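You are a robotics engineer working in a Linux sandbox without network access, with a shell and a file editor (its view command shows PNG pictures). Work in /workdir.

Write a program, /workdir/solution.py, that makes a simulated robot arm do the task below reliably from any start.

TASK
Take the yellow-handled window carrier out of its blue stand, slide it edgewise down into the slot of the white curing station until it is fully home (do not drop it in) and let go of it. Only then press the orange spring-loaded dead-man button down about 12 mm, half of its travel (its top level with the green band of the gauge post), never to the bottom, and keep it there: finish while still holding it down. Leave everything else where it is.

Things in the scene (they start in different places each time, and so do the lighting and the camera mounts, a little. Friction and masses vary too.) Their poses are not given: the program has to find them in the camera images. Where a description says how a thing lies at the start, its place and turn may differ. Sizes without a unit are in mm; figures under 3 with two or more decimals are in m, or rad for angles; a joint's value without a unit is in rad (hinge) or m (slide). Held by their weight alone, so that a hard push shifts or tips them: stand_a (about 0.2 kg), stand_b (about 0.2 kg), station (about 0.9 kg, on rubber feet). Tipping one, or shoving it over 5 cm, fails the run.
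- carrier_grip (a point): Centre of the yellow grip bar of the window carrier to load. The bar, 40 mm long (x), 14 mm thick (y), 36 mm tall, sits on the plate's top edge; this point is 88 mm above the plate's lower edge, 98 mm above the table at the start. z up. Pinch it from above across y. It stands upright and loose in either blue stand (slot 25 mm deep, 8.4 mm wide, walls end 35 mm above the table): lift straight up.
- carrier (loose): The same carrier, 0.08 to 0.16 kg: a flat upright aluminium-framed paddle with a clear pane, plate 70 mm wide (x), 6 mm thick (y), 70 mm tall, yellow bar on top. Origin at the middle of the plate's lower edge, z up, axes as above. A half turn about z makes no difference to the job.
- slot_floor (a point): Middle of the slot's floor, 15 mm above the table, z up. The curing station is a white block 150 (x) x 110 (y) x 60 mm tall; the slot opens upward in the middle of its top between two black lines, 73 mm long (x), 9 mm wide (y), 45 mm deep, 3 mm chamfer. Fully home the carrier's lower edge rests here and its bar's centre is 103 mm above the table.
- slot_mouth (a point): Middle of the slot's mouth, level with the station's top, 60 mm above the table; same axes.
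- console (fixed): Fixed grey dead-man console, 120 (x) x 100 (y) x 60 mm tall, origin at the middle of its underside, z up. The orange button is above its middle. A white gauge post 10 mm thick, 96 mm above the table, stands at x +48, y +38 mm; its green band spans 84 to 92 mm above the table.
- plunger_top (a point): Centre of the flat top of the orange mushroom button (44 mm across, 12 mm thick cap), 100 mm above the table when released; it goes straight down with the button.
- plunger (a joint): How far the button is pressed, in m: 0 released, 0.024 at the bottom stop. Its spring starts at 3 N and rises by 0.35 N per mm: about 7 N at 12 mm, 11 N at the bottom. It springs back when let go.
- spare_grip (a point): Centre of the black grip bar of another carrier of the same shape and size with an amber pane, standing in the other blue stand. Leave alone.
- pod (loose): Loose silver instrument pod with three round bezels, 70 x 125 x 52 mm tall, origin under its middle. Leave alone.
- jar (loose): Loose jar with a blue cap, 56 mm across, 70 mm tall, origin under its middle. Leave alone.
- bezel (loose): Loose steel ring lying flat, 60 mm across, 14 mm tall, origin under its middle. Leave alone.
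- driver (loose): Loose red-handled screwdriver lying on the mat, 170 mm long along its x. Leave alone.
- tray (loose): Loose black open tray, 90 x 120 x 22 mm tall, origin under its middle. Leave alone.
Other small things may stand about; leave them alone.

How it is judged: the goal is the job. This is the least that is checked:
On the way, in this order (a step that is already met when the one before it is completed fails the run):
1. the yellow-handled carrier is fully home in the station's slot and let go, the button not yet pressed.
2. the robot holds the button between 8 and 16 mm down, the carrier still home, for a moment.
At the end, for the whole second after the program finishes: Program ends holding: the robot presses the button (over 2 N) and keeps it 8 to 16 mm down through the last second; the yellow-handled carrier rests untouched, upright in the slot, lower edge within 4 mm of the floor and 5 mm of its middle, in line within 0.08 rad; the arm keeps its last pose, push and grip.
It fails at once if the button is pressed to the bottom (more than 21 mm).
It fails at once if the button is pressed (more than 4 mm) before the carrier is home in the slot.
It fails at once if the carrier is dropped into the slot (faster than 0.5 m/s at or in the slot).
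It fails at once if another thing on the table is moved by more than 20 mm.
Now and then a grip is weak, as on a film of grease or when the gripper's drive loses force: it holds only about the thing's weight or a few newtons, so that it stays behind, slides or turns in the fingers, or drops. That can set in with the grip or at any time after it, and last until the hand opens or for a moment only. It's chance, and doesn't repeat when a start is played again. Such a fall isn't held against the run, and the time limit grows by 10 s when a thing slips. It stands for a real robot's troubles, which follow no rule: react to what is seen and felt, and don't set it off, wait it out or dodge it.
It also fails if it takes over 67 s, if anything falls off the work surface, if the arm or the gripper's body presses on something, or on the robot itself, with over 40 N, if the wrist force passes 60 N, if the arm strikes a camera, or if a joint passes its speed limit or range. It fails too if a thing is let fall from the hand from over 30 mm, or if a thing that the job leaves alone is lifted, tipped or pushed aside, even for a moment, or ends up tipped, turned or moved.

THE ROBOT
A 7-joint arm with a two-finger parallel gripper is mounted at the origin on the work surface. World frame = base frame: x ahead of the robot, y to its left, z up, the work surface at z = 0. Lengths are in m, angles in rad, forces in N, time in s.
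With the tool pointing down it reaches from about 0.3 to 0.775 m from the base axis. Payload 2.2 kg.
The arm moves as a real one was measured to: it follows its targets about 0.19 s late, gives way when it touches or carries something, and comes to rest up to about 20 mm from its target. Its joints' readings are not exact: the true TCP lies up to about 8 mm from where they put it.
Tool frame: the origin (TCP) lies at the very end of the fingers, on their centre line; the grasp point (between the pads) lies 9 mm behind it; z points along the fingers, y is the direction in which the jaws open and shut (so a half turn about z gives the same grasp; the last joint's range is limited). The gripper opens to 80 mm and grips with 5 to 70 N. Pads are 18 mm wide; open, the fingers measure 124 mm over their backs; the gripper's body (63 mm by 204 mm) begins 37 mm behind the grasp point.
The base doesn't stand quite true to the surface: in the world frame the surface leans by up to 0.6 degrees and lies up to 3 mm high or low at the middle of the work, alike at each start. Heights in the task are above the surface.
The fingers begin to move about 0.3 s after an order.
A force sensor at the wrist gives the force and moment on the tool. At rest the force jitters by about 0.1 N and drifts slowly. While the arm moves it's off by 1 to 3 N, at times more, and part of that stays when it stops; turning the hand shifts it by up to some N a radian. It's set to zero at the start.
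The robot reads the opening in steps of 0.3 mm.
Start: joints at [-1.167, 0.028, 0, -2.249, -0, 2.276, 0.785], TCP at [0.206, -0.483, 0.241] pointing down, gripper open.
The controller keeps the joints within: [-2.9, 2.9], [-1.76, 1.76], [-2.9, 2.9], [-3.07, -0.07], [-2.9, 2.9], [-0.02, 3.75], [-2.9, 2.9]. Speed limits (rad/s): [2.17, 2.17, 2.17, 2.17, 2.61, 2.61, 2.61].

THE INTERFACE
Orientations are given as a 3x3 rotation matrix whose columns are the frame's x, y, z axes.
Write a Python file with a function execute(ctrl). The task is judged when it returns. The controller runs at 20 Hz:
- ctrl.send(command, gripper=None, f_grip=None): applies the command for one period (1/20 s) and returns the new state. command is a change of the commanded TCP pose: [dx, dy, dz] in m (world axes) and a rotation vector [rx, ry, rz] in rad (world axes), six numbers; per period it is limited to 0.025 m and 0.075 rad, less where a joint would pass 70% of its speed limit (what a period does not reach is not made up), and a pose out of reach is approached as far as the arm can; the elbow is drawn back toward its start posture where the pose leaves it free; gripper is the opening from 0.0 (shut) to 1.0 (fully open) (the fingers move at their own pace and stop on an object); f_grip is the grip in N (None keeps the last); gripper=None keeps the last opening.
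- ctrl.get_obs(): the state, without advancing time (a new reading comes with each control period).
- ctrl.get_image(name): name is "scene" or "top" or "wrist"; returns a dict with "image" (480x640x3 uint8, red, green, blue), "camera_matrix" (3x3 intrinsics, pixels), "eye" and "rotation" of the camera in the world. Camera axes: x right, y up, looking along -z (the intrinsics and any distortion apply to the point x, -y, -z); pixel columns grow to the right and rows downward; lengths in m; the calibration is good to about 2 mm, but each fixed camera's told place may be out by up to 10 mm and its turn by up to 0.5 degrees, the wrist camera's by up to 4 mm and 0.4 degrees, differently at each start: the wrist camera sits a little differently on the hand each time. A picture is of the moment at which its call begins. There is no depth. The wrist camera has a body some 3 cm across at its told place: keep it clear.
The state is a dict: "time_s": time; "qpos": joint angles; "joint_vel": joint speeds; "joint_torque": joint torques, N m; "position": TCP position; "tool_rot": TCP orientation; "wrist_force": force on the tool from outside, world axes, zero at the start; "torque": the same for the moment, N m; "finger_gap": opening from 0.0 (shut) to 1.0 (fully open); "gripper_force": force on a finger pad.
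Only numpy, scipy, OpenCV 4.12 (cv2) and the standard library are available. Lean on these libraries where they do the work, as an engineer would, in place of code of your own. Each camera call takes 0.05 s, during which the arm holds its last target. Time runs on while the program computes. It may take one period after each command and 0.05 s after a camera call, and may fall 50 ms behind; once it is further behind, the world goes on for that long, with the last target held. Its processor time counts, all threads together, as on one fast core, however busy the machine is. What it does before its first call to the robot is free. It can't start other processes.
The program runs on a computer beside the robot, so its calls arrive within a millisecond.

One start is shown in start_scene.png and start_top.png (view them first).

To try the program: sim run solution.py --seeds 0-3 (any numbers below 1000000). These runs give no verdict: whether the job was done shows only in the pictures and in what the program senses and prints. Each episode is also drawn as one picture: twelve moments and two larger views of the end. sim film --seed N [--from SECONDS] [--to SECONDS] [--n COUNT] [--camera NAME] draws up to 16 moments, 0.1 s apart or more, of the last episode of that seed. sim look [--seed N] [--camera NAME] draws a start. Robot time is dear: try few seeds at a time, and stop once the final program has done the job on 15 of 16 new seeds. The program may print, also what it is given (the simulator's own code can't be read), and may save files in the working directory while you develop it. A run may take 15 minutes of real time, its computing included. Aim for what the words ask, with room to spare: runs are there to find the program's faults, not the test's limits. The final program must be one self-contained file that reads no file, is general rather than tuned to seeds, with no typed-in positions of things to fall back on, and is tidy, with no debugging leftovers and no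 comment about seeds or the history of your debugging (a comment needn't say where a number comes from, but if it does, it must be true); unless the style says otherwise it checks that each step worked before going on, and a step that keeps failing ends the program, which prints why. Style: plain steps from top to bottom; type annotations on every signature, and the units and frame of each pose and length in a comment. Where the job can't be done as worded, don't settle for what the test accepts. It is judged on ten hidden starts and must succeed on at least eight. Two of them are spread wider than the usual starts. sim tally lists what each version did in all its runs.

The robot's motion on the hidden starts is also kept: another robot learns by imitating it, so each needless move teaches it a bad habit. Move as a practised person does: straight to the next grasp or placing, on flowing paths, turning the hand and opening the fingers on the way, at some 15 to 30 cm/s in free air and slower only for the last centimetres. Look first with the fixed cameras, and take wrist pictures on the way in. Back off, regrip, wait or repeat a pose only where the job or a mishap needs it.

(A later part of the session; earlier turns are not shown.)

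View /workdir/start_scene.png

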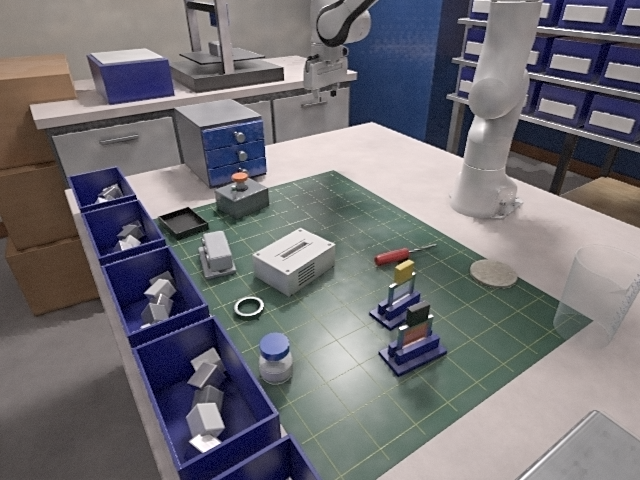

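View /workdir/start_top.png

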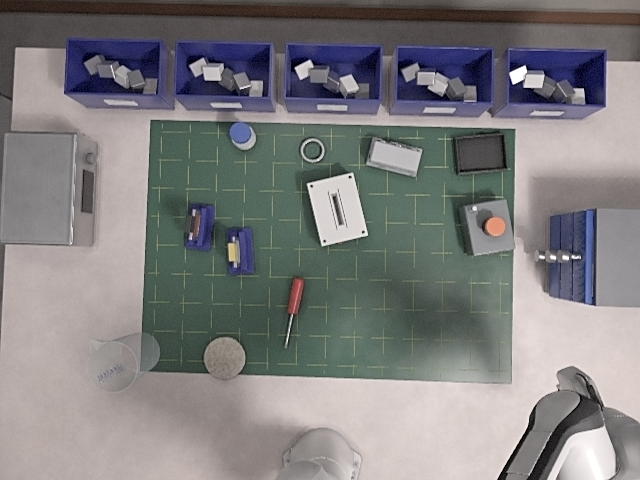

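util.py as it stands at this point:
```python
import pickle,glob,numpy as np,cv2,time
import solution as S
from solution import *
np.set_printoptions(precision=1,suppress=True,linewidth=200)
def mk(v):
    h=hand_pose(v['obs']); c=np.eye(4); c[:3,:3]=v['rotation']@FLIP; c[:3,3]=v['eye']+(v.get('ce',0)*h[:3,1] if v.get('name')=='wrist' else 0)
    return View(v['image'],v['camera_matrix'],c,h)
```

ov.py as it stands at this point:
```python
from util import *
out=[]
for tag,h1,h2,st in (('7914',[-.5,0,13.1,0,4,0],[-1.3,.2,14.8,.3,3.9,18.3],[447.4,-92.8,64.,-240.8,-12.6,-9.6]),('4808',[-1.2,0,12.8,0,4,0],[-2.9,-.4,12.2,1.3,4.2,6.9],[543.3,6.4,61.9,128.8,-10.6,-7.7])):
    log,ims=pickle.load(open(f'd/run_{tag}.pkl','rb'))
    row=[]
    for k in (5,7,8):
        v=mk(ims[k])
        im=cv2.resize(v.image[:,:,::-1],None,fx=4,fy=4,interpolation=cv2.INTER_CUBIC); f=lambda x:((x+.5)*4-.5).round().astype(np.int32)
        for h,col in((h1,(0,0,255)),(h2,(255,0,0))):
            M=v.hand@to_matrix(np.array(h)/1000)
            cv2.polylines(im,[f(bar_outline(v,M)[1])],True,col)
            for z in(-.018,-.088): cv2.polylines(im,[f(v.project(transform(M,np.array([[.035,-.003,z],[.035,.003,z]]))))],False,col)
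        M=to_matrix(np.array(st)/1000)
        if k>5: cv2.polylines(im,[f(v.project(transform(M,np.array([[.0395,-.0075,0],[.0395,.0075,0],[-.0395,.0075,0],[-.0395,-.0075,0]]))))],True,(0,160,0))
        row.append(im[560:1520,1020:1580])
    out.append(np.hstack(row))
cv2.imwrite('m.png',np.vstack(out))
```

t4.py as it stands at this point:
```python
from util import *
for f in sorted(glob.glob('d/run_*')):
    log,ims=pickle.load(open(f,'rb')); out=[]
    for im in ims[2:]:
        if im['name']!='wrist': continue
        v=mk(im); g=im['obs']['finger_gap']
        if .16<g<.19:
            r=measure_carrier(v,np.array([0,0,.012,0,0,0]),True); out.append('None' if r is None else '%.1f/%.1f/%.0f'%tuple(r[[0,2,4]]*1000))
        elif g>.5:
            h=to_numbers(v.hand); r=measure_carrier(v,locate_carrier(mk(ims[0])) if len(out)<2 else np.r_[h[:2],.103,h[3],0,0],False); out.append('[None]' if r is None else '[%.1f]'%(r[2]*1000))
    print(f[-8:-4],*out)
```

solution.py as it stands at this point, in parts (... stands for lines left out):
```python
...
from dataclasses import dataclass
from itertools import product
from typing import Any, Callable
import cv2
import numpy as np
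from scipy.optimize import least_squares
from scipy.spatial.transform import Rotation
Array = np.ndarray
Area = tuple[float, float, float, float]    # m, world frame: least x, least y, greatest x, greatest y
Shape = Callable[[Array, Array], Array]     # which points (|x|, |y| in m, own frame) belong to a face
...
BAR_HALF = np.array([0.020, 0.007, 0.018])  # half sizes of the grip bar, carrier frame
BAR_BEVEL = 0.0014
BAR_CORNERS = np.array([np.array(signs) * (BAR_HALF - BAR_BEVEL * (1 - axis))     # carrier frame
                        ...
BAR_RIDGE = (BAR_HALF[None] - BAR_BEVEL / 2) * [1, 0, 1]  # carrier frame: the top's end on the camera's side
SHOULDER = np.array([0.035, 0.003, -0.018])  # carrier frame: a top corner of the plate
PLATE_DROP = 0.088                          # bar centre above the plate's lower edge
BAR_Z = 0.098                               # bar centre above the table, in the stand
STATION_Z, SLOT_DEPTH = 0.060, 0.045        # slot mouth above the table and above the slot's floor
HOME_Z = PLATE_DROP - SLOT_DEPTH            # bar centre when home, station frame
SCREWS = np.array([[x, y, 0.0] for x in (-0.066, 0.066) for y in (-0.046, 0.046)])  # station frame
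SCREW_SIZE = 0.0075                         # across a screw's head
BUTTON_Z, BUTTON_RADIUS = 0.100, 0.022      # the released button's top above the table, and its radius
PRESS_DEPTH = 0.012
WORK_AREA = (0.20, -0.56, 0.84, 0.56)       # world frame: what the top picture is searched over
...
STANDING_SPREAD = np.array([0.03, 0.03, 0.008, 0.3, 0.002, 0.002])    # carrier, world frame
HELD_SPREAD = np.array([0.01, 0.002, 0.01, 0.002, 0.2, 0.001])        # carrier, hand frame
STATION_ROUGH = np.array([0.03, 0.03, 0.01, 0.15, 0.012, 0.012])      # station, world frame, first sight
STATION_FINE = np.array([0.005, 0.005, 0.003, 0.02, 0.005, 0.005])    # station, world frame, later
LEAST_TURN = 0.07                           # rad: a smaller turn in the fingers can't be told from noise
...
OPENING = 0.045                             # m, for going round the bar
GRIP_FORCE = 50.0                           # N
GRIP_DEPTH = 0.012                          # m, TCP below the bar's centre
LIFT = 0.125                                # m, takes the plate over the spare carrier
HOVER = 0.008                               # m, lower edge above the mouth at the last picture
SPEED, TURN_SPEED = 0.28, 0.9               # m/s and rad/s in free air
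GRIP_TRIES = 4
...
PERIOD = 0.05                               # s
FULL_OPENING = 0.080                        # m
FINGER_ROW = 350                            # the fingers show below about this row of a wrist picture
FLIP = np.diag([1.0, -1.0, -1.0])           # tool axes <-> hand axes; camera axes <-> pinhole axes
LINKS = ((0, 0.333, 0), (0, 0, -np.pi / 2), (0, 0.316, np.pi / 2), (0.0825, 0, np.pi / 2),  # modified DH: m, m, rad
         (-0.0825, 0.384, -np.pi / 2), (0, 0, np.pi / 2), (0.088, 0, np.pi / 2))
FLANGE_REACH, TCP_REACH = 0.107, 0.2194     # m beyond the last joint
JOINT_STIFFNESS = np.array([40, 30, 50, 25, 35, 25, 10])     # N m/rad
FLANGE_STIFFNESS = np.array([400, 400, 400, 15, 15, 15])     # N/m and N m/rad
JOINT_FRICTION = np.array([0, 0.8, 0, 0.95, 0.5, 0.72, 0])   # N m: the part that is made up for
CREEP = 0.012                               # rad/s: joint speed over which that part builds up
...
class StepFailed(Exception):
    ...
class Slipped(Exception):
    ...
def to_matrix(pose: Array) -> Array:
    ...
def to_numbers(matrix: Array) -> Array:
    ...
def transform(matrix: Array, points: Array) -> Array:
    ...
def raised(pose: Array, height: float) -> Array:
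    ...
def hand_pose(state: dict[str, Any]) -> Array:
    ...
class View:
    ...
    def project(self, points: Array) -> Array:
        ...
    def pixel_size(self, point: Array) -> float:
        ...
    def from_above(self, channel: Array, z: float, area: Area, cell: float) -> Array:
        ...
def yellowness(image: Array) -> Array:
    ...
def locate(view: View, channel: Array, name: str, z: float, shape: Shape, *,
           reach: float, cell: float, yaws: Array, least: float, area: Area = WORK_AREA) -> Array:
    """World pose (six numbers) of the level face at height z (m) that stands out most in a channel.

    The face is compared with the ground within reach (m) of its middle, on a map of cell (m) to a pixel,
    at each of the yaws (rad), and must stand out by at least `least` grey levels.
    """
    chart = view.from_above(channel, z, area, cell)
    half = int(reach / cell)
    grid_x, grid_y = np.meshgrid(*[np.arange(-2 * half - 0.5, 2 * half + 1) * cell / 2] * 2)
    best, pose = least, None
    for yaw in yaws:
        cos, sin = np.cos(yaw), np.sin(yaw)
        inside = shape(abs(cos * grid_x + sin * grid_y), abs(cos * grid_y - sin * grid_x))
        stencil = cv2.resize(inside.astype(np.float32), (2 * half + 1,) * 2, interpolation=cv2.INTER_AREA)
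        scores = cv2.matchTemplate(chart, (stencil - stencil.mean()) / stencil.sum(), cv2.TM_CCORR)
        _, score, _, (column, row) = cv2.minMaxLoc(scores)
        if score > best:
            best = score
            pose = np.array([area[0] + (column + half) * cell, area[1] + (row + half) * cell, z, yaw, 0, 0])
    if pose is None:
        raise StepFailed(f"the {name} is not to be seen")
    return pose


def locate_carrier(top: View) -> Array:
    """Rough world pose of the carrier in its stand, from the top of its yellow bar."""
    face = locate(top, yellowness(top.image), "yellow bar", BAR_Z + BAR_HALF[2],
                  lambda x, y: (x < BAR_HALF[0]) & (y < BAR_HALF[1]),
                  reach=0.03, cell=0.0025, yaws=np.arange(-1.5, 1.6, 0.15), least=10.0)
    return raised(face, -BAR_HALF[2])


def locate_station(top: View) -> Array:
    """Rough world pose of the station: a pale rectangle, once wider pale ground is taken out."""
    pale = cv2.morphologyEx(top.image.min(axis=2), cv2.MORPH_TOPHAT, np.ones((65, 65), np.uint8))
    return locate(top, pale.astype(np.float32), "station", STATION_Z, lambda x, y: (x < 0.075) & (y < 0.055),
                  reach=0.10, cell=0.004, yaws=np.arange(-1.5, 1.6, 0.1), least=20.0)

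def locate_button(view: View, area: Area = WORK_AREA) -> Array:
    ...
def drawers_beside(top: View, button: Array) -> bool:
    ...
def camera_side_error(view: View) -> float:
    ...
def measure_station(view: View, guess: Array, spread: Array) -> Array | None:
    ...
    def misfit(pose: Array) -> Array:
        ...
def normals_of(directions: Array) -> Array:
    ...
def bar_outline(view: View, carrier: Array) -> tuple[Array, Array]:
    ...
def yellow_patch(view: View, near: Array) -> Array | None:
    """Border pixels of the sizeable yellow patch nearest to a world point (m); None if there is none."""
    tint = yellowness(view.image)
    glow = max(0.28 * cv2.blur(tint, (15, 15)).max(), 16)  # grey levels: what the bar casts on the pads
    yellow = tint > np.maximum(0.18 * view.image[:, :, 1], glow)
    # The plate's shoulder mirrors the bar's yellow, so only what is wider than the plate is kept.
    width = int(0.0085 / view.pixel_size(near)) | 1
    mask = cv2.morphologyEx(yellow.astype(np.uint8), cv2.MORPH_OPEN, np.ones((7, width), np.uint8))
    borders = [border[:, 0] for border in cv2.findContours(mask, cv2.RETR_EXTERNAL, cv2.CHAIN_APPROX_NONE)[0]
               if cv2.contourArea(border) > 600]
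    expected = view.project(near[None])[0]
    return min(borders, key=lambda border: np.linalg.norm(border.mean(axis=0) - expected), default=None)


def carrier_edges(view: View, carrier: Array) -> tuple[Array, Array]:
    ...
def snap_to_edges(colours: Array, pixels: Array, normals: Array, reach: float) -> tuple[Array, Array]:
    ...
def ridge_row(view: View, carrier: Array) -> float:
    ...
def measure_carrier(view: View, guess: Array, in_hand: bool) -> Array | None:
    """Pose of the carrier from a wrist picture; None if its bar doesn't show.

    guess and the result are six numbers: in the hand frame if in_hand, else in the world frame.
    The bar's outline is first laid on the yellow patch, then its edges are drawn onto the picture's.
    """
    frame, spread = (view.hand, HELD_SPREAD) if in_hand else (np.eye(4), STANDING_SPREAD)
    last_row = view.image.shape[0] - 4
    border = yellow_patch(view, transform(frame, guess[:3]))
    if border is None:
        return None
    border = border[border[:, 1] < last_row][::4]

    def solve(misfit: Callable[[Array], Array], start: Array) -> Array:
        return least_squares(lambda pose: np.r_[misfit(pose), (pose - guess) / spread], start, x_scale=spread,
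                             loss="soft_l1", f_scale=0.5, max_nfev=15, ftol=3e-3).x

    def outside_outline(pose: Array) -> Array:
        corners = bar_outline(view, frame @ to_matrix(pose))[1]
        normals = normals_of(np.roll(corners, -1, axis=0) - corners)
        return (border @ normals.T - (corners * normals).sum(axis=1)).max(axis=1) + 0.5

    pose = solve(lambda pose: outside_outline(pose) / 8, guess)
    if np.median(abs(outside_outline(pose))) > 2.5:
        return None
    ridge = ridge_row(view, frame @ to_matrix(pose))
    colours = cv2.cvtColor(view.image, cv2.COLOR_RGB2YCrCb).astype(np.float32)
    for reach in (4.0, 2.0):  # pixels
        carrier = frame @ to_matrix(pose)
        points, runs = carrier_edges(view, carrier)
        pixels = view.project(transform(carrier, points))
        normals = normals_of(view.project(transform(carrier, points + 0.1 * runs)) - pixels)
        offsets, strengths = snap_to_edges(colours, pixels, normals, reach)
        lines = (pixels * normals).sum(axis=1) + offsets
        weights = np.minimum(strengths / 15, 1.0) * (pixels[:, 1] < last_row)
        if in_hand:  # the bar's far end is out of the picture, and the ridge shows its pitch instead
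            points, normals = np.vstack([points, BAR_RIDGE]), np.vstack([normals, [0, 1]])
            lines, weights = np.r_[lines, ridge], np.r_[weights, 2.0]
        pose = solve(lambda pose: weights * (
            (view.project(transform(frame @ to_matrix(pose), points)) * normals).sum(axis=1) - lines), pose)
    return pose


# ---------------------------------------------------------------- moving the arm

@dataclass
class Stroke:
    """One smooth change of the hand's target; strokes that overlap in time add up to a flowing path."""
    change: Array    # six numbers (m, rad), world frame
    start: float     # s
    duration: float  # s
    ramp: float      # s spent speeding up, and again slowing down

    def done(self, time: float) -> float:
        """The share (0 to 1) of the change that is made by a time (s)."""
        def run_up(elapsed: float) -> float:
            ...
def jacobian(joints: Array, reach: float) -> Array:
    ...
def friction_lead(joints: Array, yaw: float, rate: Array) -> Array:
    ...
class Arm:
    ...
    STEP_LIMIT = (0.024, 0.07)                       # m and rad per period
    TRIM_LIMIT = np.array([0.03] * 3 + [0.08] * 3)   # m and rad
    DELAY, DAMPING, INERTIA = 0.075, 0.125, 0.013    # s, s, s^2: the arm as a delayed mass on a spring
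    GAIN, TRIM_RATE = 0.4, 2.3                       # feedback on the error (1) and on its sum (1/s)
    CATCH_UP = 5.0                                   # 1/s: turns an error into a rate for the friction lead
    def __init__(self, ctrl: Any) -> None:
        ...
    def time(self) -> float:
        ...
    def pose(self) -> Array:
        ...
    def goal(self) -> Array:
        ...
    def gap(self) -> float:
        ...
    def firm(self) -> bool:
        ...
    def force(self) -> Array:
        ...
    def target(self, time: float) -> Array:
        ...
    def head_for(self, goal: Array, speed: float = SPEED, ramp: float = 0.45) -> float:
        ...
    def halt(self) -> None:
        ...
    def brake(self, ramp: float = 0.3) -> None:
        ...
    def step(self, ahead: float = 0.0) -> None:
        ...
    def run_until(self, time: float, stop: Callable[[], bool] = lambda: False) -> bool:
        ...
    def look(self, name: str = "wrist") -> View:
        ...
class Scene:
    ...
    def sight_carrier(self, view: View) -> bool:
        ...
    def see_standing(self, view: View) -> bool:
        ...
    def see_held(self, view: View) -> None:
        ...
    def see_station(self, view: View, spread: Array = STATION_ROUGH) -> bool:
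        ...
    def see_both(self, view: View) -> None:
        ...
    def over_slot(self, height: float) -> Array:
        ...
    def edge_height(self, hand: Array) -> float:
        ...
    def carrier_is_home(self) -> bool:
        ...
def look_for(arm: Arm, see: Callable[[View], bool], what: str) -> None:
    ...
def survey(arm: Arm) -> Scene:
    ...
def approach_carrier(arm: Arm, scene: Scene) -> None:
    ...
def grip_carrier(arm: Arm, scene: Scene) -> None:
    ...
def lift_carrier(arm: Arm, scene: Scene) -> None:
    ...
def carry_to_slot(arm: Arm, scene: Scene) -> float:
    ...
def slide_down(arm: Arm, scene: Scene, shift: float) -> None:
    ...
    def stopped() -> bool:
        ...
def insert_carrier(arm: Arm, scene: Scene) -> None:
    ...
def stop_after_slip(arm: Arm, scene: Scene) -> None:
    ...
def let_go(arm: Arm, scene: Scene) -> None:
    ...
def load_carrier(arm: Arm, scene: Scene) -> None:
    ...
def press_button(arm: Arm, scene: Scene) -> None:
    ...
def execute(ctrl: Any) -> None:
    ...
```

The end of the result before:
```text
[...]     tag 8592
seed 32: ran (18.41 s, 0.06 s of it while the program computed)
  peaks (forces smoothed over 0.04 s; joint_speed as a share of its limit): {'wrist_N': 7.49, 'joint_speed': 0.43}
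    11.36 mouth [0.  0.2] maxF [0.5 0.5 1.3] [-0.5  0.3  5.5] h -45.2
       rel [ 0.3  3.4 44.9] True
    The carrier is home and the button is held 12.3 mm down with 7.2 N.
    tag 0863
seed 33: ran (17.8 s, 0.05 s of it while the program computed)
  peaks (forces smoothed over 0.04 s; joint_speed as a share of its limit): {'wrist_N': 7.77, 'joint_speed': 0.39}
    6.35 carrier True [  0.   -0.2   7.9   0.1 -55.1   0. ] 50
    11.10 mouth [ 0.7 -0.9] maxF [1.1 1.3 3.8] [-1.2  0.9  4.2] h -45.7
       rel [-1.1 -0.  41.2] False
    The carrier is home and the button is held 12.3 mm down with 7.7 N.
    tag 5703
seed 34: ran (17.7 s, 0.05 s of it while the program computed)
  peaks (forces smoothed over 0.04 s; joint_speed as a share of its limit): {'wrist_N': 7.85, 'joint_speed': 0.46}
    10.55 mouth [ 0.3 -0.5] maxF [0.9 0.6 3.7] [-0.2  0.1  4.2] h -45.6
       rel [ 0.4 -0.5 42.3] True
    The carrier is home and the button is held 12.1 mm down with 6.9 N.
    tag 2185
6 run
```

```bash
cd /workdir; cat > ov.py <<'E'
from util import *
import sys
out=[]
for tag in sys.argv[1:]:
    log,ims=pickle.load(open(f'd/run_{tag}.pkl','rb')); row=[]; top=mk(ims[0]); sc=Scene(locate_carrier(top),locate_station(top),None,False,np.array([0,0,.012,0,0,0]))
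    for k in (2,3,4,6,7,8):
        v=mk(ims[k])
        if k==2: sc.sight_carrier(v); M=to_matrix(sc.carrier); p=sc.carrier
        elif k==3: sc.see_standing(v); M=to_matrix(sc.carrier); p=sc.carrier
        else: p=measure_carrier(v,sc.held,True); sc.see_held(v); M=v.hand@to_matrix(sc.held)
        print(tag,k,p*1000,v.hand[:3,3]*1000)
        im=cv2.resize(v.image[:,:,::-1],None,fx=2.5,fy=2.5,interpolation=cv2.INTER_CUBIC); f=lambda x:((x+.5)*2.5-.5).round().astype(np.int32)
        for q in f(yellow_patch(v,M[:3,3]))[::2]: im[q[1],q[0]]=(255,0,0)
        cv2.polylines(im,[f(bar_outline(v,M)[1])],True,(0,0,255))
        for z in(-.018,-.088): cv2.polylines(im,[f(v.project(transform(M,np.array([[.035,-.003,z],[.035,.003,z]]))))],False,(0,0,255))
        c=f(v.project(M[None,:3,3]))[0,0]; row.append(im[300:,c-150:c+150])
    out.append(np.hstack(row))
cv2.imwrite('m.png',np.vstack(out))
E
python3 ov.py 8592 5703
```

View /workdir/m.png

```text
8592 2 [580.4 402.9  98.   24.7   0.    0. ] [571.5 363.9 178.2]
8592 3 [582.5 402.1 105.6  21.   -0.   -0. ] [587.5 401.7 152.1]
8592 4 [-1.   0.1 11.7 -0.8  4.3 -0.6] [582.8 402.3 130.2]
8592 6 [ -2.5   0.2   9.3  -7.1 -17.5  -1.5] [559.3 -48.3 192.4]
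8592 7 [ -2.5   0.1   9.4  -2.4 -23.2  -1.3] [562.7 -51.9 156.7]
8592 8 [-2.5  0.   9.3 -0.9 -3.8 -1. ] [565.3 -51.9 140.8]
5703 2 [ 605.6  311.7   98.  -472.1    0.     0. ] [580.7 267.6 179.4]
5703 3 [ 603.8  307.6   95.  -417.    -0.     0. ] [606.  307.7 151.3]
5703 4 [  0.9  -0.3  21.3   0.2 -60.2   0. ] [605.2 308.4 122.6]
5703 6 [ 0.7 -0.2 21.2 -0.4 -5.2 -0.4] [459.5   5.1 185.5]
5703 7 [ 0.7 -0.2 21.2  0.  -5.4 -0. ] [464.9   0.2 144.1]
5703 8 [ 1.1 -0.2 21.4 -0.4 -5.3 -0.3] [465.6   3.9  84.6]
```

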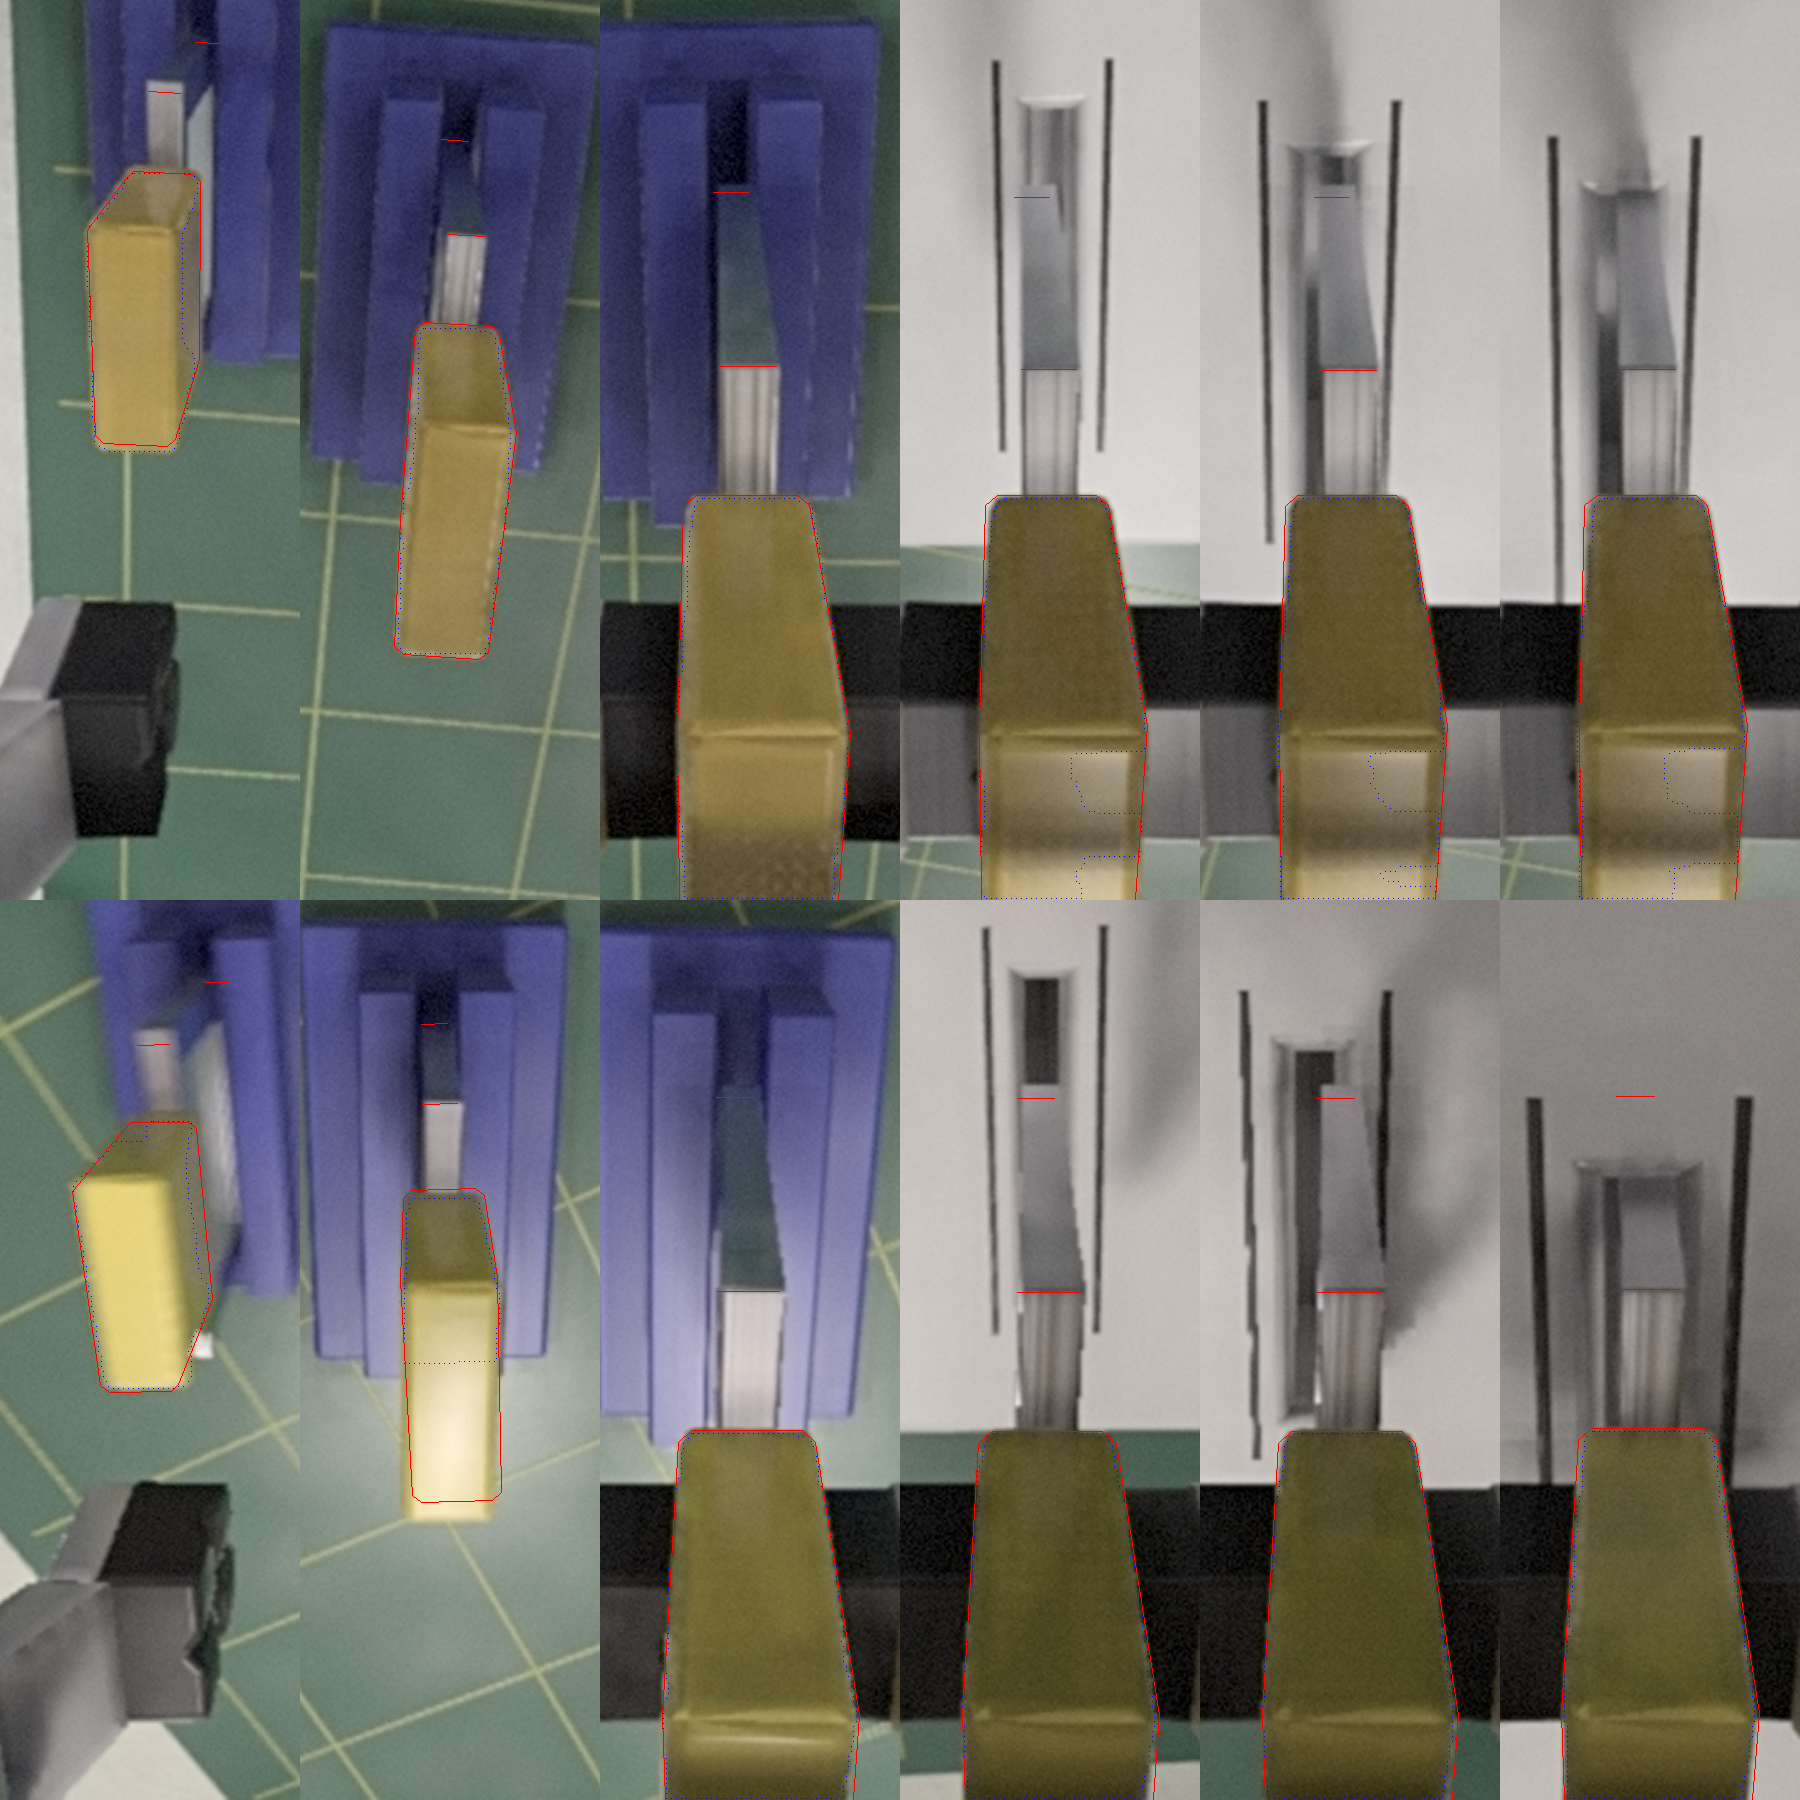

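```bash
cd /workdir; python3 - <<'E'
s=open('solution.py').read()
def rep(a,b):
    global s
    assert s.count(a)==1,a
    s=s.replace(a,b)
rep("np.maximum(0.18 * view.image[:, :, 1], glow)","glow")
rep("max(0.28 * cv2.blur(tint, (15, 15)).max(), 16)","max(0.27 * cv2.blur(tint, (15, 15)).max(), 16)")
rep("for reach in (4.0, 2.0):","for reach in (6.0, 2.0):")
rep('''    return pose


# ---------------------------------------------------------------- moving''','''    return pose


def plate_pitch(view: View, held: Array) -> float:
    """The held carrier's pitch (rad, hand frame), corrected by the plate's lower corner if that shows clearly."""
    nudge = 0.01  # rad
    corner = np.array([[SHOULDER[0], across, -PLATE_DROP] for across in np.linspace(-0.0015, 0.0015, 7)])  # m
    pixels, nudged = (view.project(transform(view.hand @ to_matrix(held + [0, 0, 0, 0, turn, 0]), corner))
                      for turn in (0.0, nudge))
    offsets, strengths = snap_to_edges(view.image.astype(np.float32), pixels, np.array([[0.0, 1.0]]), 12.0)
    offset = np.median(offsets)
    if np.median(strengths) < 10 or np.median(abs(offsets - offset)) > 0.6:
        return float(held[4])
    return float(held[4] + nudge * offset / (nudged - pixels)[0, 1])


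# ---------------------------------------------------------------- moving''')
open('solution.py','w').write(s)
E
cat > t6.py <<'E'
from util import *
T=[]
for f in sorted(glob.glob('d/run_*')):
    log,ims=pickle.load(open(f,'rb')); top=mk(ims[0]); sc=Scene(locate_carrier(top),locate_station(top),None,False,np.array([0,0,.012,0,0,0]))
    a=sc.sight_carrier(mk(ims[2])); b=sc.see_standing(mk(ims[3])); g=[l for l in log if l[3]['gripper_force']>30][0][3]
    pre=to_numbers(np.linalg.inv(hand_pose(g))@to_matrix(sc.carrier)); sc.held=pre*[1,0,1,0,1,0]
    H=[im for im in ims[4:] if .16<im['obs']['finger_gap']<.19 and im['obs']['gripper_force']>5]
    out=[]
    for im in H[:5]:
        r=measure_carrier(mk(im),sc.held,True); out.append('None' if r is None else '%.1f/%.1f/%.0f'%tuple(r[[0,2,4]]*1000))
    im=[im for im in H if np.linalg.norm(im['obs']['position'][:2]-sc.station[:2])<.04 and im['obs']['position'][2]<.205][0]
    v=mk(im); sc.see_held(v); p=plate_pitch(v,sc.held); print(f[-8:-4],a,b,pre[[0,2]]*1000,*out,'dp %.0f'%(1000*(p-sc.held[4])))
    sc.held[4]=p; q=v.project(transform(v.hand@to_matrix(sc.held),np.array([[.035,0,-.088]])))[0]
    c=cv2.resize(cv2.getRectSubPix(v.image,(50,70),tuple(q))[:,:,::-1],None,fx=3,fy=3); c[105,:30]=(0,0,255); T.append(c)
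while len(T)%10: T.append(T[0]*0)
cv2.imwrite('m.png',np.vstack([np.hstack(T[i:i+10]) for i in range(0,len(T),10)]))
E
python3 t6.py
```

View /workdir/m.png

```text
0326 True True [-0.9 13. ] -2.0/12.0/-4 -1.9/12.5/7 -2.2/12.2/8 -2.4/11.8/4 dp -21
0478 True True [-0.7 12.1] -1.7/12.9/-35 -1.8/12.9/-32 -1.9/12.9/-31 -2.2/12.3/-37 -2.0/12.8/-30 dp -15
0557 True True [ 0.3 12.8] -1.9/11.7/-6 -2.0/11.6/-6 -2.1/11.4/-8 -2.6/10.8/-12 -2.4/11.2/-0 dp -20
0660 True True [-0.2 13.8] -1.4/13.1/-5 -1.5/12.8/-2 -1.6/12.8/0 -2.0/12.1/-7 -2.0/12.2/-4 dp -18
0863 True True [-0.8 13.2] -1.7/14.7/-7 -1.8/14.3/1 -1.7/14.7/9 -2.2/14.1/7 -2.4/14.0/6 dp -21
1406 True True [ 0.8 13.2] -1.8/12.8/-12 -1.8/12.8/-13 -1.8/12.8/-12 -1.9/12.7/-13 -1.8/13.0/-3 dp -15
2171 True True [-0.9 12.9] -2.0/13.2/8 -2.4/12.5/1 -2.8/12.0/-2 -2.7/12.2/1 -2.6/12.0/-6 dp -21
2185 True True [-0.2 12.7] -1.7/12.9/6 -2.0/12.3/-9 -2.2/12.1/-10 -2.2/12.0/-10 -1.7/12.8/6 dp -17
2443 True True [-0.2 13.2] -1.9/12.2/2 -1.9/12.3/2 -1.7/12.5/5 -2.2/11.8/-2 -2.1/12.0/0 dp -17
2660 True True [-0.9 12.5] -3.0/9.5/-22 -2.9/9.6/-13 -3.1/9.5/-7 -3.2/9.2/-10 -3.1/9.6/5 dp -19
2923 True True [-0.5 13. ] -1.4/12.3/-4 -1.3/12.3/-7 -1.5/12.2/-5 -1.8/11.7/-11 -1.0/13.0/10 dp -18
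3000 True True [ 1.6 13. ] 0.8/12.9/-5 0.6/12.8/-5 0.5/12.9/-0 -0.3/12.0/-1 0.8/13.0/5 dp -17
4660 True True [-0.6 13.2] -2.2/12.8/-45 -2.2/12.9/-41 -2.3/12.8/-42 -2.5/12.5/-46 -2.5/12.5/-45 dp -14
4666 True True [-0.8 13. ] -2.2/12.1/-13 -2.2/12.2/-13 -2.4/11.9/-17 -2.4/11.8/-18 -2.5/11.8/-18 dp -23
4808 True True [-0.7 13.6] -2.6/12.6/-5 -2.2/13.4/6 -2.6/12.7/-2 -2.8/12.3/1 -2.6/12.7/4 dp -21
4900 True True [-0.4 12.9] -1.9/12.1/-8 -1.9/12.0/-6 -1.9/12.2/-0 -1.9/12.1/-1 -1.9/12.2/-2 dp -21
5094 True True [-0.9 14.1] -2.8/13.3/-9 -3.0/13.2/-14 -2.9/13.5/2 -2.9/13.9/9 -3.2/13.4/10 dp -23
5275 True True [ 1.2 17.7] -0.4/17.3/-2 -0.4/17.3/-2 -0.2/17.4/-2 -0.7/17.0/-3 -1.0/16.4/-8 dp -18
5565 True True [ 0.2 12.8] -1.3/12.4/-4 -1.4/12.2/-5 -1.5/12.1/-5 -1.6/12.1/-6 -1.2/12.7/8 dp -20
5703 True True [ 2.7 19.9] 0.9/21.4/-60 0.7/21.2/-7 0.7/21.2/-6 0.8/21.3/-5 1.1/21.4/-6 dp -23
5851 True True [-0.2 12.4] -2.2/11.9/-6 -2.4/11.6/-10 -2.3/11.8/-8 -2.8/11.1/-13 -2.5/11.6/-49 dp -23
6688 True True [-0.  13.1] -2.1/11.7/-42 -2.2/11.6/-37 -2.3/11.4/-11 -2.3/11.4/-10 -2.4/11.3/-2 dp -17
6712 True True [-1.  12.7] -2.6/12.0/-13 -2.6/12.2/-16 -2.6/12.1/-3 -2.8/12.0/-4 -2.6/12.2/5 dp -23
6768 True True [ 0.1 12.8] -1.2/12.8/-9 -1.2/12.9/-8 -1.3/12.8/-7 -1.5/12.5/-9 -1.4/12.8/-5 dp -21
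6859 True True [-0.2 12.6] -1.6/11.9/0 -2.2/11.2/-4 -2.5/10.9/-3 -2.7/10.7/-5 -2.1/11.7/8 dp -24
7246 True True [ 0.3 12. ] -1.2/10.9/-11 -1.2/10.9/-12 -1.3/10.8/-12 -1.4/10.7/-11 -1.6/11.0/9 dp -15
7537 True True [ 0.3 12.3] -1.7/11.1/-8 -2.5/10.5/-4 -2.4/10.8/10 -2.7/10.2/4 -2.1/11.3/17 dp -20
7597 True True [ 1.1 12.6] -1.4/11.6/-17 -1.4/11.5/-24 -1.6/11.2/-27 -1.5/11.5/-21 -1.4/11.8/-12 dp -17
7908 True True [-0.  12.9] -2.1/11.9/-3 -1.5/12.8/5 -1.7/12.5/3 -1.9/12.1/-2 -1.7/12.6/11 dp -17
7914 True True [ 0.2 12.6] -1.3/12.7/-4 -1.4/12.5/-6 -1.2/12.7/-3 -1.7/12.1/-9 -1.5/12.4/1 dp -14
7935 True True [ 0.9 14.1] 0.0/14.0/-2 -0.3/13.7/-11 -0.6/13.5/-7 -0.6/13.3/-13 -0.3/13.8/-1 dp -24
8592 True True [ 0.5 11.7] -1.0/11.8/5 -2.2/10.0/-9 -1.9/10.4/-4 -2.3/9.8/-11 -2.3/9.8/-4 dp 0
8630 True True [-1.6 12.5] -3.3/11.5/-17 -3.3/11.6/-14 -3.3/11.6/-12 -3.2/12.1/-5 dp -11
9284 True True [-0.2 13. ] -2.0/12.6/5 -1.9/12.8/7 -2.0/12.5/5 -2.3/12.0/-2 -1.8/12.8/12 dp -21
9848 True True [-0.8 13.5] -3.4/13.2/0 -3.8/12.6/-7 -3.8/12.6/-6 -4.0/12.4/-9 -4.1/12.2/-12 dp -23
```

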